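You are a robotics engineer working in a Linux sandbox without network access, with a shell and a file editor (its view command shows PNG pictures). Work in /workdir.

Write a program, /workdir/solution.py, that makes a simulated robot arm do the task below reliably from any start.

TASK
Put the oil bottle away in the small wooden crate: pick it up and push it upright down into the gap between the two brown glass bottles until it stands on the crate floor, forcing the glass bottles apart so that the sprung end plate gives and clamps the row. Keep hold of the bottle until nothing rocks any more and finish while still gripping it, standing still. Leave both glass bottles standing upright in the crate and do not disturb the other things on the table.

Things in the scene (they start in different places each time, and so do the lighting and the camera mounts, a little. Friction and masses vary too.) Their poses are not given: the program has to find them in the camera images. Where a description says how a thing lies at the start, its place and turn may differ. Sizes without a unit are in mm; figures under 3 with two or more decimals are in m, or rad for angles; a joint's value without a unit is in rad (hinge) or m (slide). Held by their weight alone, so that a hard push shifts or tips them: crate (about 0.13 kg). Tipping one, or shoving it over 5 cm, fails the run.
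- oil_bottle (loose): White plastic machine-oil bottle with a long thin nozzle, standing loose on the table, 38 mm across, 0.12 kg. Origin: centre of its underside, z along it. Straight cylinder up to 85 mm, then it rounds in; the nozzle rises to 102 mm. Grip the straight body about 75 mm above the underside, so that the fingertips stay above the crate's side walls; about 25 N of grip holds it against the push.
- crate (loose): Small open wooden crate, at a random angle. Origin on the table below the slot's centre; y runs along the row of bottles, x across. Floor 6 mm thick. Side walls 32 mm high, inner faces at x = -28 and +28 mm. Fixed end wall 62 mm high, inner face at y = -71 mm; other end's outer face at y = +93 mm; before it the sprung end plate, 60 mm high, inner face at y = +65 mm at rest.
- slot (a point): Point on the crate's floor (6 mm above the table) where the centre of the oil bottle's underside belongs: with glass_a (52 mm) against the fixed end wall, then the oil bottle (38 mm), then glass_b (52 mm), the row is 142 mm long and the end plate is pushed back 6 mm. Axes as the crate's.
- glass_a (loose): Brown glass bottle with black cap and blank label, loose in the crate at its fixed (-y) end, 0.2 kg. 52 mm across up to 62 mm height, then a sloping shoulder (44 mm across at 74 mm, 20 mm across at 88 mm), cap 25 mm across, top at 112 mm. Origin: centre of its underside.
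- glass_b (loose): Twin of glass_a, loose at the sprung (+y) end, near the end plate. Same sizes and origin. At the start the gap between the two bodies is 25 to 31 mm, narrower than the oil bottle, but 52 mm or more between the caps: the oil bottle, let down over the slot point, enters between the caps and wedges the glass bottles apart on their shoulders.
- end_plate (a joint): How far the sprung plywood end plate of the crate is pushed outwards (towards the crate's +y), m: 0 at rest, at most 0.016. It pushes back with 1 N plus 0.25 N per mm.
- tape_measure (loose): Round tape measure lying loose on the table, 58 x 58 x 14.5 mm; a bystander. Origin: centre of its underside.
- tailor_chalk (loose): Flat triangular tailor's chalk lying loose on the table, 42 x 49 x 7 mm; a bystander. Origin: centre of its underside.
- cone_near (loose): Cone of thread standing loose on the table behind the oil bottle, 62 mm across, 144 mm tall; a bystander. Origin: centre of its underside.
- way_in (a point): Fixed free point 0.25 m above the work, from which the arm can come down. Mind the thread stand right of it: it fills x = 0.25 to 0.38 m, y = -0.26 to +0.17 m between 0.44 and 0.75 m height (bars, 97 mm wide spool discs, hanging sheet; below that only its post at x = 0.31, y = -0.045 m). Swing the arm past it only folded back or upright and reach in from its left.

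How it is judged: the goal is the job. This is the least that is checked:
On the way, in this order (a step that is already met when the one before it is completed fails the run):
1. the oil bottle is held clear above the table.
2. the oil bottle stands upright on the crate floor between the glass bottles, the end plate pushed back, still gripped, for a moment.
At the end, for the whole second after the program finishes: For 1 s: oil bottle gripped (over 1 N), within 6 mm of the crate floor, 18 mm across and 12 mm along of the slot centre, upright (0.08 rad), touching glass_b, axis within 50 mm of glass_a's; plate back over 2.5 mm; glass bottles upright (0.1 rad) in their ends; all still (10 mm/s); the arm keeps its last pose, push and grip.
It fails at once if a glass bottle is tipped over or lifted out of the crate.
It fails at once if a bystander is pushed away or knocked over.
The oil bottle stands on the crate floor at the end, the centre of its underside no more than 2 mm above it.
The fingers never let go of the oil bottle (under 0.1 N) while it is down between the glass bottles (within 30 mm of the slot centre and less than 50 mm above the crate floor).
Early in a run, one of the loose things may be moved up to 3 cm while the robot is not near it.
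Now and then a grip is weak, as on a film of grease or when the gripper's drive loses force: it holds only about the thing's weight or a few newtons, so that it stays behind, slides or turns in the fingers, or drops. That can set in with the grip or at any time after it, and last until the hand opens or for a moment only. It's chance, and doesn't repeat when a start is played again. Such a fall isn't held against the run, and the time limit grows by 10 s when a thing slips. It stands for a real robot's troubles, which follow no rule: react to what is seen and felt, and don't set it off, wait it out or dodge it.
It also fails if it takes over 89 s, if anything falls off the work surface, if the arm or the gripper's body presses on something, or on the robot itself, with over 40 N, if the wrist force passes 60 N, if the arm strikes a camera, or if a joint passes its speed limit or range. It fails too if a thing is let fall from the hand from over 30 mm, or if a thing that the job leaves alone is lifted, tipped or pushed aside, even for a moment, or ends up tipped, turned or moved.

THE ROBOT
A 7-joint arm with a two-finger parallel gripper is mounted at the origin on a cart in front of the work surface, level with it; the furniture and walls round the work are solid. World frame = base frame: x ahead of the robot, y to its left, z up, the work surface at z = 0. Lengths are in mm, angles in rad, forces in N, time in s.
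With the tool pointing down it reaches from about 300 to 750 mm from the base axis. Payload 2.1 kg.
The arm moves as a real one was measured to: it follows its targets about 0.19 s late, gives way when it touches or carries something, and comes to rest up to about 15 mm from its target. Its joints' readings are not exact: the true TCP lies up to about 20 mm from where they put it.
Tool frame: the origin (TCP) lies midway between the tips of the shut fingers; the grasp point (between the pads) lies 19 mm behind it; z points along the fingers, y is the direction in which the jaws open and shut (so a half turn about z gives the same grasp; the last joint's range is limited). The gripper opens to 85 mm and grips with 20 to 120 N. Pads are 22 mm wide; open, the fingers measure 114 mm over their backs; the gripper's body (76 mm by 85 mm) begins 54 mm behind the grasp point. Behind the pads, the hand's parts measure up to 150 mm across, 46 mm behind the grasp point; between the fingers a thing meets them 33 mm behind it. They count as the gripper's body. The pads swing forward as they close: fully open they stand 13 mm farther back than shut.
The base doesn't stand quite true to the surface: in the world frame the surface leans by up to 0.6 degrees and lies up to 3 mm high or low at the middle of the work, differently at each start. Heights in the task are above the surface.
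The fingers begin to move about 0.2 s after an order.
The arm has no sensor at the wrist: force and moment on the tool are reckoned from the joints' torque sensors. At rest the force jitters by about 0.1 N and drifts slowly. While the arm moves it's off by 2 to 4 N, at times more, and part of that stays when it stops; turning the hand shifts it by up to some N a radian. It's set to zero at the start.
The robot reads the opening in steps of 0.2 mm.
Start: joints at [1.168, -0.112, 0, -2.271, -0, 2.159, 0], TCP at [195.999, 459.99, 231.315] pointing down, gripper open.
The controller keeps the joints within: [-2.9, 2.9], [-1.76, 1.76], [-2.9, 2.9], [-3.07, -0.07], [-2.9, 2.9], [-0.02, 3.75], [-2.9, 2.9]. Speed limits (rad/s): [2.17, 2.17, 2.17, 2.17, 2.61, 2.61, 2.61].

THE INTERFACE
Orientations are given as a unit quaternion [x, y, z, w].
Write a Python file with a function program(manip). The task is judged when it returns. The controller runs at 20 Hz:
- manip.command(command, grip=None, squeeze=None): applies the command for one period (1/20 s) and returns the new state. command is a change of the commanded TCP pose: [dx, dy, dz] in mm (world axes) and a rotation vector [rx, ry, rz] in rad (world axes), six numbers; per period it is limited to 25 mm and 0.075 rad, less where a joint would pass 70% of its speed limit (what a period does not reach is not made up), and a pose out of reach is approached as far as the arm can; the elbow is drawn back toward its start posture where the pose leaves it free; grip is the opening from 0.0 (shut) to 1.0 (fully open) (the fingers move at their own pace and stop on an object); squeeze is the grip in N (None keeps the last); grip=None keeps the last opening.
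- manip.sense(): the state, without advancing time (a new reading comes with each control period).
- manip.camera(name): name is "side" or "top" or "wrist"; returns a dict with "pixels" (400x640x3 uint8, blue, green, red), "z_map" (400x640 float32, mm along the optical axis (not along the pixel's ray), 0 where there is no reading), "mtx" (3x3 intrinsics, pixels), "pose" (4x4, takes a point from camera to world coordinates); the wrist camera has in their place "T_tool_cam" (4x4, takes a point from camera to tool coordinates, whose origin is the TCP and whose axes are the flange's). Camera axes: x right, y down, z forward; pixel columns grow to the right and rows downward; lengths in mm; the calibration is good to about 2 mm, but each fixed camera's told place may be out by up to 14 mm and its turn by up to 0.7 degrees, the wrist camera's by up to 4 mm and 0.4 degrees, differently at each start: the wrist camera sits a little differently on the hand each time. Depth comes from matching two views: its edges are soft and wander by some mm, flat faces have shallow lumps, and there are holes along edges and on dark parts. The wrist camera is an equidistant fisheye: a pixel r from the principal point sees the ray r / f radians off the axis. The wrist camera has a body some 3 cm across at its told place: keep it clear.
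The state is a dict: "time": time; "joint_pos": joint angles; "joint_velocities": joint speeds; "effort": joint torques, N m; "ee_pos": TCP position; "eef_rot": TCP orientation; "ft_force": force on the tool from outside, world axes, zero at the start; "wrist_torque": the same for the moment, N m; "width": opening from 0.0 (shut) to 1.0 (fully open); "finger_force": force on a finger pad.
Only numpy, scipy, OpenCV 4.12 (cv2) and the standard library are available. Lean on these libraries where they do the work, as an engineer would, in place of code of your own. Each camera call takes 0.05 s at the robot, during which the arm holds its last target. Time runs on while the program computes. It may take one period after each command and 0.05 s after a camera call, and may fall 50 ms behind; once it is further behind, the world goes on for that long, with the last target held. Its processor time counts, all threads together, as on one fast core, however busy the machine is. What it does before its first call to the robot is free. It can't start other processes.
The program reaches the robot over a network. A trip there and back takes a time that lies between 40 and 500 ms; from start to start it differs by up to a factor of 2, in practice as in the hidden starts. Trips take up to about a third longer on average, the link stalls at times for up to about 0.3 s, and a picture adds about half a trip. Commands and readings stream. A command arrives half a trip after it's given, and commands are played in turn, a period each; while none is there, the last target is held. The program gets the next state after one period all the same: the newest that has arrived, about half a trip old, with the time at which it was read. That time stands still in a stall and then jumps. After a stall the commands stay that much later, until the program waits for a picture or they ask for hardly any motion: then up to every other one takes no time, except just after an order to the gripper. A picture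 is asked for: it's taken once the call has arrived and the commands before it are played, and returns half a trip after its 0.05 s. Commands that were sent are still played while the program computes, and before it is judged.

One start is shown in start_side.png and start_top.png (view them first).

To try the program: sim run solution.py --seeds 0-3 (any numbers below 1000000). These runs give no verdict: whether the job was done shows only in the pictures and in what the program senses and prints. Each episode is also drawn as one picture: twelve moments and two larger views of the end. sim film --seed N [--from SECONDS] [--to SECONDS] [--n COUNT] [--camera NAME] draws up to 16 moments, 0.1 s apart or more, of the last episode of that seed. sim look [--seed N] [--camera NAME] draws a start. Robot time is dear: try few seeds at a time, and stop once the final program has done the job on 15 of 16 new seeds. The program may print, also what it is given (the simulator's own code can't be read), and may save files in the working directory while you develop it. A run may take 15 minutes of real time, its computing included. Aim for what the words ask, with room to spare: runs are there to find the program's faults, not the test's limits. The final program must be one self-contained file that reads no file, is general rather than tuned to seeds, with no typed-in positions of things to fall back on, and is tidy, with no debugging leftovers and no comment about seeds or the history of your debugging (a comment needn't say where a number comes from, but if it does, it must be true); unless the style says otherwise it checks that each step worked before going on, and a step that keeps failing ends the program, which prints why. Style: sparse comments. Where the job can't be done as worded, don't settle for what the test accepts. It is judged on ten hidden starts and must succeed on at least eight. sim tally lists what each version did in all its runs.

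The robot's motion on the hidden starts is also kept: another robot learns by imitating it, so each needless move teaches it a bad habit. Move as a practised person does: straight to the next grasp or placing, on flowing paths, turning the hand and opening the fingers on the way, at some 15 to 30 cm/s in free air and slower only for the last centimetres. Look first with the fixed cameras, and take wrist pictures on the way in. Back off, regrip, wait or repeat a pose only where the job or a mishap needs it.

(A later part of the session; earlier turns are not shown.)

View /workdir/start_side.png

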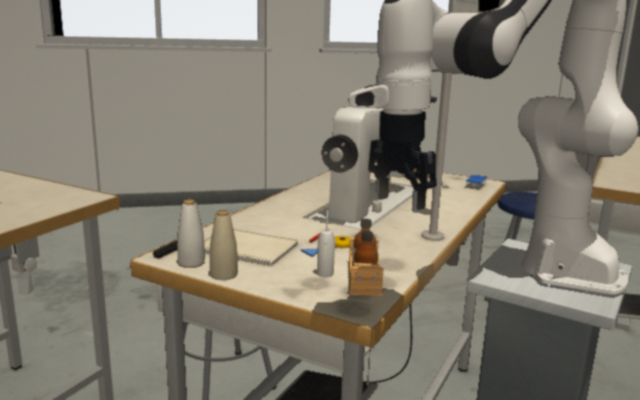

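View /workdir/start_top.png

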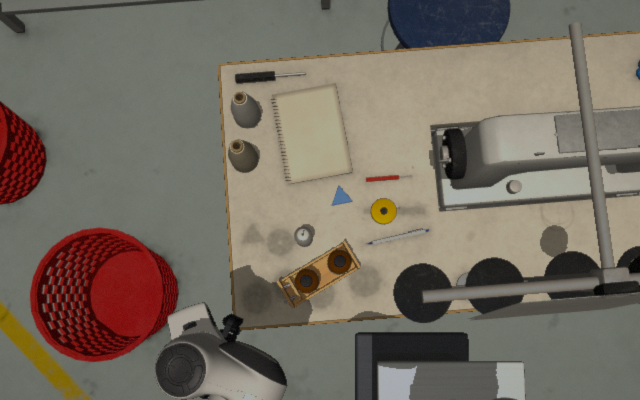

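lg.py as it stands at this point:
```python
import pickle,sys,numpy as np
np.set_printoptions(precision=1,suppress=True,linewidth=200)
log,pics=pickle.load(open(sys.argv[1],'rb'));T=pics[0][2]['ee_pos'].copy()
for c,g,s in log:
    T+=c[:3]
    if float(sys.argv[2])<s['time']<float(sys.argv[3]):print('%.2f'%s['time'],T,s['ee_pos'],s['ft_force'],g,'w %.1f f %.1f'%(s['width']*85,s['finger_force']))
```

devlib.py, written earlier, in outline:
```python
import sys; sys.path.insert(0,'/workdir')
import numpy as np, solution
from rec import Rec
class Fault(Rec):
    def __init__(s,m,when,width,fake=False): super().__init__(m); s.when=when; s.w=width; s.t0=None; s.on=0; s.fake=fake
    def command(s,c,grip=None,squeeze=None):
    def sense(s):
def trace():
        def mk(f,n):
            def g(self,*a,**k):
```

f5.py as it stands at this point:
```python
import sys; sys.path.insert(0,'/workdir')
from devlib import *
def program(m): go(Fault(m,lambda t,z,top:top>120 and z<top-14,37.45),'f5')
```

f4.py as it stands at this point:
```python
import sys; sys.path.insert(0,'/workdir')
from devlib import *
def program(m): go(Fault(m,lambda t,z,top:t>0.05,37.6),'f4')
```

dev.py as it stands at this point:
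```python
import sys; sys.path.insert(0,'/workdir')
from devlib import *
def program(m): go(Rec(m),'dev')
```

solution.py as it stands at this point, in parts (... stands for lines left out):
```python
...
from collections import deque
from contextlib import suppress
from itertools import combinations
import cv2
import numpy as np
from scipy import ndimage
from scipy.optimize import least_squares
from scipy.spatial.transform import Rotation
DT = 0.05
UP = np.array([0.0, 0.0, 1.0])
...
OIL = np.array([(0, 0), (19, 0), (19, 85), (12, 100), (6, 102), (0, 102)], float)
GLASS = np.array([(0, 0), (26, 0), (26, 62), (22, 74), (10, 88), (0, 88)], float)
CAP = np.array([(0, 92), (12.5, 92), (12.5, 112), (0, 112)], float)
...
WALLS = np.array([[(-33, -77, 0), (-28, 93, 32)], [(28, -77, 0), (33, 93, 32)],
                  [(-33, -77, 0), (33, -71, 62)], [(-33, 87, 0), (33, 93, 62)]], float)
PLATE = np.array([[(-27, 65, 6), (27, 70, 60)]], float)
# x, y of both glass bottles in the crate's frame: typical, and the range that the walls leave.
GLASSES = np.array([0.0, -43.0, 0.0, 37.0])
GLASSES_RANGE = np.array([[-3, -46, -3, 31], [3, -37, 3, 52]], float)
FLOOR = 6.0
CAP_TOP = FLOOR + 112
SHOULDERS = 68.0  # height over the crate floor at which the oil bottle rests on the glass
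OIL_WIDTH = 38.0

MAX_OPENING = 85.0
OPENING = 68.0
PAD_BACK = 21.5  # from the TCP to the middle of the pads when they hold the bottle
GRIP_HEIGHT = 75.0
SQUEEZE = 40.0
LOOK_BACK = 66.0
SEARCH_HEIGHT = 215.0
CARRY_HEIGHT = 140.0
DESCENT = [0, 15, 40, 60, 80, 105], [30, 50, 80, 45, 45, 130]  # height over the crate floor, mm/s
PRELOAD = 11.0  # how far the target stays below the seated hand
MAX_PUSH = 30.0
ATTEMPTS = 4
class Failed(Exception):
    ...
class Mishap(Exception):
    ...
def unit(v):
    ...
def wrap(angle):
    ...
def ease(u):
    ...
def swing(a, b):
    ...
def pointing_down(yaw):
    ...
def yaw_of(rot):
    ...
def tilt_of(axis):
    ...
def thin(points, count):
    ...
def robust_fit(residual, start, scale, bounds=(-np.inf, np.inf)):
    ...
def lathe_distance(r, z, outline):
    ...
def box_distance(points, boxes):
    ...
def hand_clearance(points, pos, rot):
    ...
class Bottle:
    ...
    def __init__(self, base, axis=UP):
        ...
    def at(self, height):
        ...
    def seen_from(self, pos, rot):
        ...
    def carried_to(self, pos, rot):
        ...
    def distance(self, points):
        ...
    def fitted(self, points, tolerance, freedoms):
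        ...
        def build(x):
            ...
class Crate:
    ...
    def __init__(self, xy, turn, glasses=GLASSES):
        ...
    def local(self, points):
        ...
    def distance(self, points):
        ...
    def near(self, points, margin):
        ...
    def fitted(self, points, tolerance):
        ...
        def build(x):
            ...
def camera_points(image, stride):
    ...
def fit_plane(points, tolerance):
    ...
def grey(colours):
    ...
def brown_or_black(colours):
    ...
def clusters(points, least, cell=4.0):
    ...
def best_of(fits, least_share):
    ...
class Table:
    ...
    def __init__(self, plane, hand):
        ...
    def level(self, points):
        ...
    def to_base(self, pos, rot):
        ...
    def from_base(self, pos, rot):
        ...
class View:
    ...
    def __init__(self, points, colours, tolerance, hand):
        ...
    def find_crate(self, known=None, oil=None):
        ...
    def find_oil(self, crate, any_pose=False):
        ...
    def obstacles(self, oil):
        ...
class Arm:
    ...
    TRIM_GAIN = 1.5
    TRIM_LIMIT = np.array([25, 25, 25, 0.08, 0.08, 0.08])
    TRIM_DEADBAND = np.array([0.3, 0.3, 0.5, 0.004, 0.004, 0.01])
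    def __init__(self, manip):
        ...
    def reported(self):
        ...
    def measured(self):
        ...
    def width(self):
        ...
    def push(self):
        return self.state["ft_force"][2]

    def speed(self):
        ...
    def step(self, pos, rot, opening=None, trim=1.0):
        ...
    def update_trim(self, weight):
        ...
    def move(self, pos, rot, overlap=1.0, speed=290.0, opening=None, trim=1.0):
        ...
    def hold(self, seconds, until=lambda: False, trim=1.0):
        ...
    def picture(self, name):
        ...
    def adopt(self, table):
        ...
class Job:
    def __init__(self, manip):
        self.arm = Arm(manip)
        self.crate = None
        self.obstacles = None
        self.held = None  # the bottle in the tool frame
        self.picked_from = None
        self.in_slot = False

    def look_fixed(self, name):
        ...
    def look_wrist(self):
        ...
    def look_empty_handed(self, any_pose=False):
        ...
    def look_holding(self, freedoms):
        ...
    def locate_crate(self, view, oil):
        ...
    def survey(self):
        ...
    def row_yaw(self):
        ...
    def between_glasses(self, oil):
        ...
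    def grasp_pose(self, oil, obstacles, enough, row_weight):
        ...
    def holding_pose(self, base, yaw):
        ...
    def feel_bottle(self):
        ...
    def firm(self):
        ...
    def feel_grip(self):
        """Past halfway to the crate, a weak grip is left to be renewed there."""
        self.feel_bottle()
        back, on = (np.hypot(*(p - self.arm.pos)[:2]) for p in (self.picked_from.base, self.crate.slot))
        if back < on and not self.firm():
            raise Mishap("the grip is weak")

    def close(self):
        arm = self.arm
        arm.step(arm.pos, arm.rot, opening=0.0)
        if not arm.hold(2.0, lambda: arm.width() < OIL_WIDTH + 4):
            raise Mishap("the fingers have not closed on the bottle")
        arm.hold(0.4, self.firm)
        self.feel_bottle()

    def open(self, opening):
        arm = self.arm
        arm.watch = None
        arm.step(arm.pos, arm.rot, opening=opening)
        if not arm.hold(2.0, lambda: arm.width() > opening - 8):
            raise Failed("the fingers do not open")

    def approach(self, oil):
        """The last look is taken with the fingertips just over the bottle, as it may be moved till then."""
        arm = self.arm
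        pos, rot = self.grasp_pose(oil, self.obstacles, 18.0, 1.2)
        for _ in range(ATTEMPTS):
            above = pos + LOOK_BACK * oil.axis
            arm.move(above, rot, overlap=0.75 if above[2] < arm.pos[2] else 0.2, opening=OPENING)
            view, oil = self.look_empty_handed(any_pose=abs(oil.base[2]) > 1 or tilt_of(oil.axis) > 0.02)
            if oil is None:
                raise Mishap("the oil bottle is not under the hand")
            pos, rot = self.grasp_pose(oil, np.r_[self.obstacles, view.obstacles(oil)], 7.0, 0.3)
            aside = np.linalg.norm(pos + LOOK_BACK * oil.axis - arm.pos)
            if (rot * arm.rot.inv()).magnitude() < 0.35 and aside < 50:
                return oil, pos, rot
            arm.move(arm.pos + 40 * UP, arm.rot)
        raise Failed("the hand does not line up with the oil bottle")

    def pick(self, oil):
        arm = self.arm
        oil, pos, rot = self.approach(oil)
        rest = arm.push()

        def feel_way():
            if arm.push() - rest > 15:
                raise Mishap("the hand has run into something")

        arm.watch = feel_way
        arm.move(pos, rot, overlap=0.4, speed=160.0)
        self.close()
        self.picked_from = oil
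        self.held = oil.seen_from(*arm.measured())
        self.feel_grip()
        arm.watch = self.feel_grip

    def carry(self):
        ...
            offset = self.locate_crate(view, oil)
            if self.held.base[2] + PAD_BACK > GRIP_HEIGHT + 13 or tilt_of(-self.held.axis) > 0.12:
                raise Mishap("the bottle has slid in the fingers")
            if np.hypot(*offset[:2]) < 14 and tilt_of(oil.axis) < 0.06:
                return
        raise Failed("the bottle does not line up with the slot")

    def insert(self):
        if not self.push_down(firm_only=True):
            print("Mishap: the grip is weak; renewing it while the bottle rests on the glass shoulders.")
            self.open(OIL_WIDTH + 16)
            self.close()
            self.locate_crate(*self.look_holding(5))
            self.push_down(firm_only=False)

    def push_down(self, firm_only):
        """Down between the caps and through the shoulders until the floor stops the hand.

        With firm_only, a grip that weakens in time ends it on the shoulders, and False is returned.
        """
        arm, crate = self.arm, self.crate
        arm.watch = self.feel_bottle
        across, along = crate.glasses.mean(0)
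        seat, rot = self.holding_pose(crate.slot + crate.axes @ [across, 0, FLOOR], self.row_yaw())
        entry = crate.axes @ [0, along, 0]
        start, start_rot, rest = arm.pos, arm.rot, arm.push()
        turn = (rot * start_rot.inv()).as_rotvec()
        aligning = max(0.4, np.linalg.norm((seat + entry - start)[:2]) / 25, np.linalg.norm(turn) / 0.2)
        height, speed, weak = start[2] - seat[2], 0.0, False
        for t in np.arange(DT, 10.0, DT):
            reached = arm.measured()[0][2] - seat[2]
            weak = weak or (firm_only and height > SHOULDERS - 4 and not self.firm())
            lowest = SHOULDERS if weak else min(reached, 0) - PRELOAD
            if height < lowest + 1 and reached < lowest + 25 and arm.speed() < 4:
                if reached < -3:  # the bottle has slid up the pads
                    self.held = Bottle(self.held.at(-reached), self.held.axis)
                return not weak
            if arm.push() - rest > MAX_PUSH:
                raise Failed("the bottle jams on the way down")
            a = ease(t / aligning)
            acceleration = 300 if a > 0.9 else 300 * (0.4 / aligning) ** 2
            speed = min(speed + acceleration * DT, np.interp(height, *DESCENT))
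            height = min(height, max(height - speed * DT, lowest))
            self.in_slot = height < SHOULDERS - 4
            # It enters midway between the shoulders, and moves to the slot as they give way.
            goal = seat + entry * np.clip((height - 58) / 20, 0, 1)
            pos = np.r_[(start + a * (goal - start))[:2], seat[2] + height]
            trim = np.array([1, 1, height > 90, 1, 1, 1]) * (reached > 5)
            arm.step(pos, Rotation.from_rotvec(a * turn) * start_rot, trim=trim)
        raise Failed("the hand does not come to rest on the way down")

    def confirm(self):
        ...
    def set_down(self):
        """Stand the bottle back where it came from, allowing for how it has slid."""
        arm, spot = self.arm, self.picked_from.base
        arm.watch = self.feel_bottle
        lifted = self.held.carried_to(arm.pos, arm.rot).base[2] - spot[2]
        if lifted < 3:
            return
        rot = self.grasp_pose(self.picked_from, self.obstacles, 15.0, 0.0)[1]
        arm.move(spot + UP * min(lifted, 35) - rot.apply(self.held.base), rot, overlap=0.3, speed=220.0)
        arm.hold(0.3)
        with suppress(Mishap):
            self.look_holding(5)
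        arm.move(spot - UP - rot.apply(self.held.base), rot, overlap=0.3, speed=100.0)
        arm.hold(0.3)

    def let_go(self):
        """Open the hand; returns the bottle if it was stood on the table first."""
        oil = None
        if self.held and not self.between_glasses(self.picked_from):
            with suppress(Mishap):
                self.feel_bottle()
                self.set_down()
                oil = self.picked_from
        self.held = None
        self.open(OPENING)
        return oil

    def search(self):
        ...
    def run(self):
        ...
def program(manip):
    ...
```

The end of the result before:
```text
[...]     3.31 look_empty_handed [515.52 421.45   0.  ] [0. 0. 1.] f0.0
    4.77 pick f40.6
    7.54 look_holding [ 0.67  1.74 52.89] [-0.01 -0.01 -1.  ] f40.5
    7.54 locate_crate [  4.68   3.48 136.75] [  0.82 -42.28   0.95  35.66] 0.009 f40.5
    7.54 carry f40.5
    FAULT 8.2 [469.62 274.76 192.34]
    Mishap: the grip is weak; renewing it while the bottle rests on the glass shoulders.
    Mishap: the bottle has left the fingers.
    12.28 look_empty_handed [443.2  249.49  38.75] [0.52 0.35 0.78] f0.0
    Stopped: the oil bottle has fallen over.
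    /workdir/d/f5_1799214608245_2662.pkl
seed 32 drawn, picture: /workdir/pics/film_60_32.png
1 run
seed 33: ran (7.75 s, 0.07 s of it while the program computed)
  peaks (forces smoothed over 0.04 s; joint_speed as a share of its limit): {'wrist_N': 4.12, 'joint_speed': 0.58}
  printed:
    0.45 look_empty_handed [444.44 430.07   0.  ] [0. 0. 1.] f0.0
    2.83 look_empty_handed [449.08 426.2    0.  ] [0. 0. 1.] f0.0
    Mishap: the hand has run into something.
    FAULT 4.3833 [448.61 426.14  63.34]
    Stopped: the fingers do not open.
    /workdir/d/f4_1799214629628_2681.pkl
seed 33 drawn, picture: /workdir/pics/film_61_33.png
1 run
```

```bash
cd /workdir; python3 lg.py d/f4_1799214629628_2681.pkl 3.6 4.7; echo; python3 lg.py d/f5_* 8.1 11.2; sim film --seed 32 --from 8.2 --to 11.2 --n 16 --camera wrist
```

```text
3.62 [449.3 429.3  63.3] [449.5 425.6 103.2] [-0.8 -1.6  0.5] None w 67.9 f 0.0
3.67 [449.3 429.3  63. ] [449.4 425.6  95. ] [-2.2 -0.9 -0.5] None w 67.9 f 0.0
3.73 [449.3 429.3  63. ] [449.2 425.5  87. ] [-1.1 -1.3  0.6] None w 67.9 f 0.0
3.77 [449.3 429.3  63. ] [449.  425.5  79.5] [-1.  -1.6 -0.3] 0.0 w 67.9 f 0.0
3.83 [449.3 429.4  63. ] [448.8 425.4  72.3] [-1.6 -1.5  0.3] None w 67.9 f 0.0
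3.88 [449.3 429.4  63. ] [448.5 425.2  67.6] [-0.8 -1.4  0. ] None w 67.9 f 0.0
3.93 [449.3 429.4  63. ] [448.2 425.1  64.6] [-0.7 -1.7  0.2] None w 67.9 f 0.0
3.98 [449.4 429.5  63. ] [448.1 425.   63. ] [-0.3 -1.8  0.5] None w 67.9 f 0.0
4.03 [449.4 429.6  63. ] [448.  425.   62.6] [-0.3 -2.1  0.7] None w 67.9 f 0.0
4.08 [449.5 429.6  63. ] [448.1 425.2  62.7] [ 0.  -1.8  1. ] None w 64.4 f 0.0
4.13 [449.5 429.7  63. ] [448.2 425.3  62.8] [-0.3 -2.   1.1] None w 57.5 f 0.0
4.17 [449.6 429.7  63. ] [448.2 425.4  62.8] [-0.3 -2.1  1.1] None w 51.3 f 0.0
4.22 [449.6 429.8  63. ] [448.2 425.5  62.8] [-0.3 -2.2  0.9] None w 43.7 f 0.0
4.28 [449.6 429.8  63. ] [448.4 425.8  62.9] [-4.6 -6.4 18.2] None w 36.8 f 40.0
4.33 [449.7 429.8  63. ] [448.7 426.1  63.5] [-0.  -2.6 -0.1] 0.8 w 36.5 f 40.8
4.38 [449.7 429.8  63. ] [448.6 426.1  63.3] [-0.1 -2.5 -0.8] None w 36.5 f 40.8
4.43 [449.7 429.8  63. ] [448.6 426.2  63.3] [-0.5 -2.9 -0.7] 0.4423529411764706 w 36.5 f 40.8
4.47 [449.7 429.8  63. ] [448.5 426.2  63.3] [-0.3 -2.9 -0.7] None w 36.5 f 40.8
4.53 [449.7 429.8  63. ] [448.4 426.3  63.3] [-0.3 -2.6 -0.5] None w 36.5 f 40.8
4.58 [449.8 429.8  63. ] [448.4 426.3  63.3] [-0.2 -2.9 -0.6] None w 36.5 f 40.8
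4.63 [449.8 429.8  63. ] [448.3 426.4  63.2] [-0.2 -2.7  0.8] None w 40.2 f 0.0
4.67 [449.8 429.8  63. ] [448.3 426.5  63.3] [ 0.  -2.7  0.9] None w 46.2 f 0.0

8.14 [471.5 271.5 163.3] [470.1 275.8 197.1] [-0.2 -0.2 -0.2] None w 36.8 f 40.5
8.20 [471.6 271.5 159.9] [469.6 274.8 192.3] [0.  0.1 0.7] None w 36.8 f 40.5
8.25 [471.7 271.5 157. ] [469.3 274.  187.4] [ 0.7 -0.2 -0.2] 0.44058823529411767 w 36.8 f 40.5
8.29 [471.8 271.5 154.6] [468.9 273.5 182.7] [ 0.1  0.2 -0. ] None w 36.8 f 40.5
8.34 [471.8 271.7 152.4] [468.6 273.  176.9] [ 0.1 -0.8  0.3] None w 36.8 f 40.5
8.39 [471.8 272.  150.1] [468.2 272.5 171.3] [ 0.6  0.1 -0.6] None w 36.8 f 40.5
8.44 [471.9 272.3 147.9] [468.  272.2 166. ] [ 1.3 -0.3 -1.1] None w 36.8 f 40.5
8.50 [472.  272.7 145.6] [467.9 272.  160.8] [ 0.9 -0.3 -1. ] None w 36.8 f 40.5
8.55 [472.  273.  143.4] [467.9 272.  157.2] [ 1.8  0.3 -1. ] None w 37.5 f 11.5
8.59 [472.3 273.1 143.4] [468.  272.1 154.7] [ 1.6  0.5 -1.3] None w 37.5 f 9.2
8.64 [472.6 273.1 143.4] [468.2 272.3 152.2] [ 1.6  0.1 -1.1] None w 37.5 f 9.1
8.70 [472.8 273.1 143.4] [468.6 272.4 149.8] [ 2.2 -0.1 -0.8] None w 37.5 f 9.1
8.75 [473.  273.1 143.4] [468.8 272.6 148. ] [ 2.2 -0.3 -0.6] None w 37.5 f 9.1
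8.79 [473.1 273.1 143.4] [469.  272.7 146.6] [ 1.8 -0.4 -0.7] None w 37.5 f 9.1
8.85 [473.2 273.1 143.4] [469.3 272.8 145.1] [ 1.9 -0.7 -0.6] None w 37.5 f 9.1
8.89 [473.3 273.1 143.4] [469.3 272.9 144.4] [ 1.9 -0.6  0.1] None w 37.5 f 9.1
8.95 [473.4 273.1 143.4] [469.4 272.9 143.8] [ 1.4 -0.4  0. ] None w 37.5 f 9.1
9.00 [473.5 273.1 143.4] [469.4 272.9 143.7] [ 1.4 -0.4  0. ] None w 37.5 f 9.1
9.04 [473.6 273.1 143.4] [469.4 272.9 143.8] [ 1.4 -0.5  0.2] None w 37.5 f 9.1
9.10 [473.7 273.2 143.4] [469.4 272.9 143.8] [ 1.3 -0.4  0.1] 0.6352941176470588 w 37.5 f 9.1
9.15 [473.8 273.2 143.2] [469.4 272.9 143.8] [ 1.4 -0.5  0.1] None w 37.5 f 9.1
9.19 [473.9 273.3 142.9] [469.4 272.9 143.8] [ 1.3 -0.5  0.1] None w 37.5 f 9.1
9.24 [474.  273.4 142.6] [469.4 273.  143.8] [ 1.3 -0.5  0. ] None w 37.5 f 9.1
9.29 [474.1 273.5 142.3] [469.4 272.9 143.7] [ 1.3 -0.5  0.1] None w 37.5 f 9.1
9.35 [474.2 273.5 141.9] [469.4 272.9 143.8] [ 1.3 -0.5  0. ] None w 37.5 f 9.1
9.40 [474.3 273.6 141.6] [469.5 273.  143.8] [ 1.3 -0.7  1.5] None w 41.0 f 0.0
9.45 [474.4 273.7 141.3] [469.8 273.2 143.9] [ 1.1 -0.6  1. ] None w 48.1 f 0.0
9.49 [474.4 273.8 141. ] [470.  273.3 144. ] [ 1.  -0.7  0.7] 0.0 w 53.3 f 0.0
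9.55 [474.5 273.8 140.6] [470.2 273.4 144.1] [ 1.  -0.7  0.3] None w 54.1 f 0.0
9.59 [474.5 273.8 140.3] [470.3 273.5 144.1] [ 0.8 -0.8  0.3] None w 54.1 f 0.0
9.65 [474.6 273.9 139.9] [470.3 273.5 144.1] [ 0.7 -0.8  0.3] None w 54.1 f 0.0
9.69 [474.6 273.9 139.6] [470.4 273.6 144.1] [ 0.7 -0.8  0.3] None w 54.1 f 0.0
9.75 [474.6 274.  139.2] [470.4 273.6 144.2] [ 0.6 -0.8  0.4] None w 54.1 f 0.0
9.79 [474.6 274.  138.9] [470.5 273.6 144.2] [ 0.8 -0.9  0.3] None w 51.6 f 0.0
9.84 [474.6 274.  138.5] [470.5 273.7 144.1] [ 0.8 -0.8  0.3] None w 44.4 f 0.0
9.90 [474.7 274.  138.2] [470.6 273.7 144. ] [ 0.7 -0.7  0.5] None w 35.8 f 0.0
9.95 [474.7 274.1 137.8] [470.7 273.7 143.8] [ 0.7 -0.6  0.5] None w 28.4 f 0.0
9.99 [474.7 274.1 137.5] [470.7 273.8 143.5] [ 0.9 -0.4  0.5] None w 22.2 f 0.0
10.04 [474.7 274.1 137.2] [470.7 273.8 143.2] [ 0.9 -0.4  0.5] None w 14.6 f 0.0
10.10 [474.7 274.1 136.9] [470.8 273.8 142.7] [ 0.8 -0.3  0.7] None w 5.9 f 0.0
10.14 [474.7 274.1 136.7] [470.8 273.8 142.4] [ 1.  -0.1  0.4] None w 0.7 f 0.0
10.20 [474.7 274.1 136.5] [470.9 273.9 141.9] [ 1.2 -0.1  0.5] None w 0.0 f 0.0
10.25 [474.7 274.2 136.3] [470.9 273.9 141.6] [1.1 0.2 0.5] None w 0.0 f 0.0
10.30 [474.7 274.2 136.1] [470.9 273.9 141.2] [1.2 0.1 0.8] None w 0.0 f 0.0
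10.35 [474.7 274.2 136. ] [470.9 273.9 140.9] [1.3 0.2 0.7] 0.8 w 0.0 f 0.0
10.40 [474.7 274.2 135.9] [470.9 273.9 140.6] [1.4 0.3 0.7] None w 0.0 f 0.0
10.45 [474.7 274.2 135.8] [470.9 273.9 140.3] [1.4 0.1 0.7] None w 0.0 f 0.0
10.49 [474.7 274.2 135.8] [471.  273.9 140.1] [1.4 0.1 0.8] None w 0.0 f 0.0
10.55 [474.7 274.2 135.7] [471.  273.9 139.9] [1.6 0.  0.5] None w 0.0 f 0.0
10.60 [474.7 274.2 135.7] [471.  273.9 139.7] [1.5 0.2 0.4] None w 0.0 f 0.0
10.65 [474.7 274.2 135.7] [471.  273.9 139.6] [1.5 0.2 0.3] None w 3.5 f 0.0
10.69 [474.7 274.2 135.7] [471.  273.9 139.5] [1.5 0.1 0.2] None w 9.6 f 0.0
10.74 [474.7 274.2 135.7] [471.  274.  139.4] [1.6 0.  0.4] None w 17.0 f 0.0
10.80 [474.7 274.2 135.7] [471.  273.9 139.3] [1.6 0.1 0.4] None w 25.7 f 0.0
10.85 [474.7 274.2 135.7] [471.  273.9 139.3] [ 1.6 -0.   0.5] None w 33.1 f 0.0
10.90 [474.7 274.2 135.7] [471.  273.9 139.3] [ 1.6 -0.1  0.5] None w 40.5 f 0.0
10.95 [474.7 274.2 135.7] [471.  273.9 139.3] [ 1.5 -0.1  0.5] None w 47.9 f 0.0
10.99 [474.7 274.2 135.7] [471.  273.9 139.2] [ 1.6 -0.1  0.4] None w 54.1 f 0.0
11.05 [474.7 274.2 135.7] [471.  273.9 139.3] [ 1.7 -0.   0.3] None w 62.7 f 0.0
11.09 [474.7 274.2 136.2] [471.  273.9 139.3] [1.6 0.  0.4] None w 67.4 f 0.0
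11.14 [474.7 274.3 139.2] [471.  273.9 139.3] [ 1.5 -0.   0.4] None w 67.9 f 0.0
picture: /workdir/pics/part_4_32.png
```

View /workdir/pics/part_4_32.png

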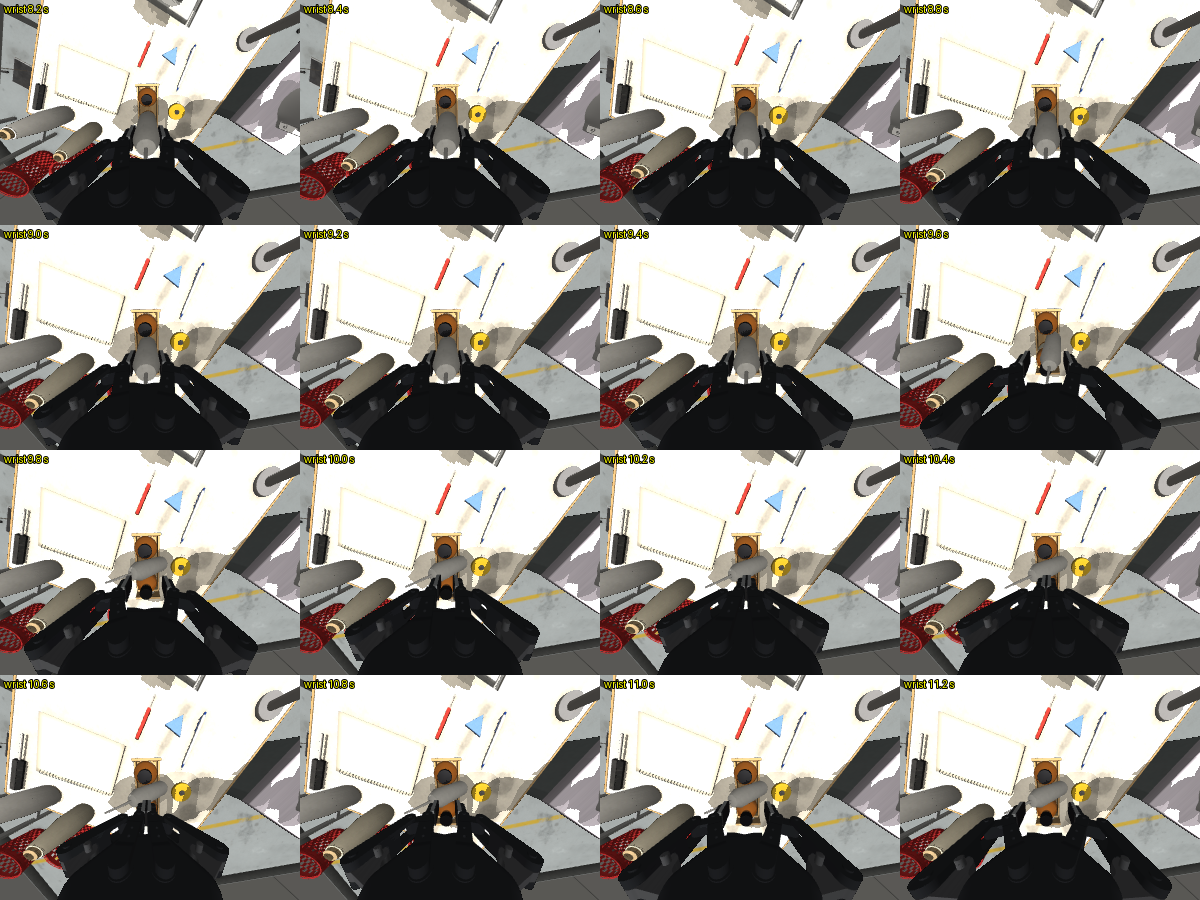

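```bash
cd /workdir; python3 - <<'E'
s=open('solution.py').read()
def rep(a,b):
    global s
    assert s.count(a)==1,a
    s=s.replace(a,b)
a=s.index("    def insert(self):");b=s.index("        arm, crate = self.arm, self.crate\n        arm.watch")
s=s[:a]+'''    def insert(self):
        """Down between the caps, through the shoulders, and on until the floor stops the hand."""
'''+s[b:]
rep("height, speed, weak = start[2] - seat[2], 0.0, False","height, speed = start[2] - seat[2], 0.0")
rep('''            weak = weak or (firm_only and height > SHOULDERS - 4 and not self.firm())
            lowest = SHOULDERS if weak else min(reached, 0) - PRELOAD
            if height < lowest + 1 and reached < lowest + 25 and arm.speed() < 4:
''','''            lowest = min(reached, 0) - PRELOAD
            if height < lowest + 1 and arm.speed() < 4:
''')
rep("                return not weak\n","                return\n")
rep("SHOULDERS = 68.0  # height over the crate floor at which the oil bottle rests on the glass\n","")
rep("            self.in_slot = height < SHOULDERS - 4\n","")
rep("        arm.watch = self.feel_bottle\n        across","        arm.watch, self.in_slot = self.feel_bottle, True\n        across")
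rep('"""Past halfway to the crate, a weak grip is left to be renewed there."""','"""Past halfway, the slot is the nearest support for a weakly held bottle, so it goes on."""')
rep('''        return self.state["ft_force"][2]''','''        return np.median([state["ft_force"][2] for state in self.states])''')
a=s.index("    def close(self):");b=s.index("    def approach")
s=s[:a]+s[b:]
rep('''        self.close()
''','''        arm.watch = None
        arm.step(pos, rot, opening=0.0)
        if not arm.hold(2.0, lambda: arm.width() < OIL_WIDTH + 4):
            raise Mishap("the fingers have not closed on the bottle")
        arm.hold(0.4, self.firm)
''')
rep('''        oil = None
        if self.held and''','''        arm, oil = self.arm, None
        if self.held and''')
rep('''        self.held = None
        self.open(OPENING)
''','''        arm.watch = self.held = None
        arm.step(arm.pos, arm.rot, opening=OPENING)
        if not arm.hold(2.0, lambda: arm.width() > OPENING - 12):
            raise Failed("the fingers do not open")
''')
open('solution.py','w').write(s)
E
mk(){ echo "import sys; sys.path.insert(0,'/workdir')
from devlib import *
def program(m): go($2,'$1')" > $1.py; }
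mk f5 "Fault(m,lambda t,z,top:top>120 and z<top-14,37.58)"
sim run f5.py --seeds 32;  sim run f4.py --seeds 33; sim run dev.py --seeds 40-55 > o2.txt; grep -E "^seed.*(ran|stop)|peaks|Mishap|Stopped|Done|locate" o2.txt | cut -c1-150
```

```text
seed 32: ran (12.18 s, 0.23 s of it while the program computed)
  peaks (forces smoothed over 0.04 s; joint_speed as a share of its limit): {'wrist_N': 4.82, 'joint_speed': 0.46}
  printed:
    0.44 look_empty_handed [513.93 426.99   0.  ] [0. 0. 1.] f0.0
    3.37 look_empty_handed [515.6 421.6   0. ] [0. 0. 1.] f0.0
    4.81 pick f40.2
    7.59 look_holding [ 0.36  1.82 52.99] [-0.01 -0.01 -1.  ] f40.5
    7.59 locate_crate [  4.62   2.97 136.44] [ -0.13 -42.36   0.4   35.66] 0.005 f40.5
    7.59 carry f40.5
    FAULT 8.2417 [469.69 274.81 191.57]
    10.54 insert f4.3
    10.78 look_holding [ 0.29  1.96 52.52] [-0.01 -0.01 -1.  ] f4.4
    10.78 locate_crate [-1.31  0.38  0.06] [ -0.   -43.67   1.33  45.38] 0.005 f4.4
    10.78 confirm f4.4
    Done: the oil bottle stands clamped in the slot, held with 4 N.
    /workdir/d/f5_1799214694694_2750.pkl
seed 32 drawn, picture: /workdir/pics/film_62_32.png
1 run
seed 33: ran (16.82 s, 0.14 s of it while the program computed)
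  peaks (forces smoothed over 0.04 s; joint_speed as a share of its limit): {'wrist_N': 8.1, 'joint_speed': 0.58}
  printed:
    0.46 look_empty_handed [444.2  429.81   0.  ] [0. 0. 1.] f0.0
    2.84 look_empty_handed [449.12 426.24   0.  ] [0. 0. 1.] f0.0
    4.28 pick f40.9
    FAULT 4.3333 [448.71 426.19  63.42]
    Mishap: the grip is weak.
    5.92 look_holding [ 0.44  6.56 93.35] [-0.   -0.01 -1.  ] f0.8
    6.92 set_down f0.8
    8.70 look_empty_handed [452.22 429.62   0.  ] [0. 0. 1.] f0.0
    10.14 pick f38.5
    12.37 look_holding [ 2.3   0.87 57.53] [-0.   -0.01 -1.  ] f40.7
    12.37 locate_crate [  1.65   1.58 130.36] [ -0.51 -43.79  -1.98  36.64] 0.024 f40.7
    12.37 carry f40.7
    15.18 insert f41.6
    15.40 look_holding [ 2.24  0.75 57.62] [-0.   -0.01 -1.  ] f41.6
    15.40 locate_crate [ 1.55 -0.42 -0.05] [  0.35 -44.06  -1.26  45.05] 0.009 f41.6
    15.40 confirm f41.6
    Done: the oil bottle stands clamped in the slot, held with 42 N.
    /workdir/d/f4_1799214725196_2769.pkl
seed 33 drawn, picture: /workdir/pics/film_63_33.png
1 run
seed 40: ran (10.6 s, 0.14 s of it while the program computed)
  peaks (forces smoothed over 0.04 s; joint_speed as a share of its limit): {'wrist_N': 7.45, 'joint_speed': 0.5}
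    6.13 locate_crate [  2.51   3.26 133.12] [  0.44 -42.11  -1.24  36.86] 0.029 f40.1
    9.19 locate_crate [ 2.54  0.02 -0.03] [ -0.26 -44.02  -1.56  44.29] 0.008 f40.9
    Done: the oil bottle stands clamped in the slot, held with 41 N.
seed 41: ran (11.93 s, 0.21 s of it while the program computed)
  peaks (forces smoothed over 0.04 s; joint_speed as a share of its limit): {'wrist_N': 7.52, 'joint_speed': 0.56}
    7.29 locate_crate [  8.94  -0.4  131.24] [  1.77 -44.42  -0.16  36.54] 0.027 f40.4
    10.50 locate_crate [-1.23 -0.18  0.15] [ -0.02 -44.27   0.81  44.9 ] 0.006 f41.0
    Done: the oil bottle stands clamped in the slot, held with 41 N.
seed 42: ran (11.87 s, 0.19 s of it while the program computed)
  peaks (forces smoothed over 0.04 s; joint_speed as a share of its limit): {'wrist_N': 7.74, 'joint_speed': 0.39}
    7.14 locate_crate [  3.66  -2.61 133.47] [ -1.27 -42.61  -0.4   34.64] 0.028 f40.2
    10.43 locate_crate [-4.05 -0.42 -0.42] [  2.4  -43.47   0.5   44.29] 0.004 f40.7
    Done: the oil bottle stands clamped in the slot, held with 41 N.
seed 43: ran (12.28 s, 0.13 s of it while the program computed)
  peaks (forces smoothed over 0.04 s; joint_speed as a share of its limit): {'wrist_N': 7.55, 'joint_speed': 0.36}
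    7.59 locate_crate [ -4.99  -0.79 138.14] [  0.02 -42.6   -0.77  38.55] 0.016 f40.4
    10.87 locate_crate [-1.35  0.31  0.21] [ -2.14 -43.78  -0.26  45.81] 0.005 f40.9
    Done: the oil bottle stands clamped in the slot, held with 41 N.
seed 44: ran (11.87 s, 0.17 s of it while the program computed)
  peaks (forces smoothed over 0.04 s; joint_speed as a share of its limit): {'wrist_N': 6.14, 'joint_speed': 0.42}
    7.36 locate_crate [  3.76  -4.12 136.27] [ -1.7  -43.3   -0.71  36.79] 0.017 f40.1
    10.47 locate_crate [-2.28  0.11  0.32] [ -2.35 -43.81   1.38  45.34] 0.01 f40.6
    Done: the oil bottle stands clamped in the slot, held with 41 N.
seed 45: ran (12.13 s, 0.15 s of it while the program computed)
  peaks (forces smoothed over 0.04 s; joint_speed as a share of its limit): {'wrist_N': 6.28, 'joint_speed': 0.54}
    7.70 locate_crate [  6.07  -2.95 133.31] [  0.01 -42.48  -0.82  36.94] 0.012 f40.1
    10.72 locate_crate [-2.24 -0.42  0.02] [ -2.34 -44.19   2.58  44.12] 0.004 f40.7
    Done: the oil bottle stands clamped in the slot, held with 41 N.
seed 46: ran (12.95 s, 0.28 s of it while the program computed)
  peaks (forces smoothed over 0.04 s; joint_speed as a share of its limit): {'wrist_N': 8.25, 'joint_speed': 0.4}
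    8.05 locate_crate [  0.76   1.04 137.03] [  1.52 -43.77  -0.58  38.73] 0.02 f40.3
    11.48 locate_crate [-0.43 -1.33  0.33] [  2.18 -45.46  -0.92  43.63] 0.008 f40.9
    Done: the oil bottle stands clamped in the slot, held with 41 N.
seed 47: ran (18.83 s, 0.15 s of it while the program computed)
  peaks (forces smoothed over 0.04 s; joint_speed as a share of its limit): {'wrist_N': 3.35, 'joint_speed': 0.4}
    Mishap: the grip is weak.
    14.00 locate_crate [  2.91   0.42 134.87] [  1.9  -42.94   0.85  35.46] 0.022 f40.1
    17.38 locate_crate [ 1.    0.79 -0.3 ] [ -0.73 -43.25  -0.02  37.4 ] 0.002 f41.1
    Done: the oil bottle stands clamped in the slot, held with 41 N.
seed 48: ran (11.66 s, 0.29 s of it while the program computed)
  peaks (forces smoothed over 0.04 s; joint_speed as a share of its limit): {'wrist_N': 7.87, 'joint_speed': 0.49}
    6.97 locate_crate [  4.72   4.06 132.73] [  0.08 -43.03   2.36  35.21] 0.033 f40.1
    10.22 locate_crate [-0.57 -0.75  0.33] [  1.23 -45.34  -0.26  38.8 ] 0.004 f40.8
    Done: the oil bottle stands clamped in the slot, held with 41 N.
seed 49: ran (12.92 s, 0.19 s of it while the program computed)
  peaks (forces smoothed over 0.04 s; joint_speed as a share of its limit): {'wrist_N': 9.27, 'joint_speed': 0.55}
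    8.24 locate_crate [  8.59  -1.47 134.76] [  0.66 -44.91  -0.11  35.44] 0.023 f40.2
    11.47 locate_crate [-3.33  0.14  0.28] [ -0.67 -44.27   2.61  45.06] 0.005 f40.9
    Done: the oil bottle stands clamped in the slot, held with 41 N.
seed 50: ran (44.45 s, 0.22 s of it while the program computed)
  peaks (forces smoothed over 0.04 s; joint_speed as a share of its limit): {'wrist_N': 4.56, 'joint_speed': 0.56}
    8.16 locate_crate [ 15.21  -7.97 115.72] [ -1.   -44.03   0.03  35.25] 0.084 f39.8
    Mishap: the bottle has slid in the fingers.
    18.21 locate_crate [ 13.05 -12.26 120.18] [ -0.51 -43.15   0.    37.  ] 0.125 f39.4
    Mishap: the bottle has slid in the fingers.
    28.31 locate_crate [ 13.75 -10.85 123.63] [ -0.51 -43.55   0.82  34.71] 0.093 f39.5
    Mishap: the bottle has slid in the fingers.
    38.23 locate_crate [  7.02 -13.73 122.01] [ -0.54 -44.11  -2.76  36.21] 0.026 f40.0
    Mishap: the bottle has slid in the fingers.
    Stopped: the bottle cannot be held.
seed 51: ran (11.72 s, 0.18 s of it while the program computed)
  peaks (forces smoothed over 0.04 s; joint_speed as a share of its limit): {'wrist_N': 7.89, 'joint_speed': 0.54}
    7.01 locate_crate [  3.42  -2.99 134.87] [  1.11 -45.23   0.15  35.53] 0.022 f40.3
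    10.28 locate_crate [-0.18 -0.24 -0.12] [ -0.64 -43.93   1.97  45.18] 0.01 f40.8
    Done: the oil bottle stands clamped in the slot, held with 41 N.
seed 52: ran (11.91 s, 0.25 s of it while the program computed)
  peaks (forces smoothed over 0.04 s; joint_speed as a share of its limit): {'wrist_N': 9.13, 'joint_speed': 0.49}
    7.19 locate_crate [  1.15   3.91 135.32] [ -0.43 -42.39  -1.77  37.84] 0.026 f40.3
    10.46 locate_crate [ 0.93 -0.05  0.19] [ -0.81 -44.12   0.77  44.92] 0.01 f41.0
    Done: the oil bottle stands clamped in the slot, held with 41 N.
seed 53: ran (17.88 s, 0.24 s of it while the program computed)
  peaks (forces smoothed over 0.04 s; joint_speed as a share of its limit): {'wrist_N': 7.01, 'joint_speed': 0.54}
    Mishap: the grip is weak.
    13.37 locate_crate [  0.31  -7.57 130.1 ] [ -0.48 -43.43  -2.99  31.  ] 0.021 f40.1
    16.45 locate_crate [-3.94 -0.9  -0.48] [  0.93 -43.86   1.61  44.88] 0.009 f40.7
    Done: the oil bottle stands clamped in the slot, held with 41 N.
seed 54: ran (11.77 s, 0.17 s of it while the program computed)
  peaks (forces smoothed over 0.04 s; joint_speed as a share of its limit): {'wrist_N': 8.68, 'joint_speed': 0.57}
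    7.18 locate_crate [ 10.99   0.83 133.49] [ -1.11 -44.11   1.39  36.92] 0.023 f40.1
    10.37 locate_crate [-2.37  0.65 -0.09] [ -1.68 -43.45   2.47  45.48] 0.005 f40.8
    Done: the oil bottle stands clamped in the slot, held with 41 N.
seed 55: ran (11.49 s, 0.22 s of it while the program computed)
  peaks (forces smoothed over 0.04 s; joint_speed as a share of its limit): {'wrist_N': 6.3, 'joint_speed': 0.51}
    6.72 locate_crate [  1.3    0.1  133.26] [ -0.11 -42.67  -1.9   36.01] 0.03 f40.1
    10.07 locate_crate [-0.24 -0.49 -0.17] [  1.69 -44.5    1.58  44.42] 0.005 f40.8
    Done: the oil bottle stands clamped in the slot, held with 41 N.
```

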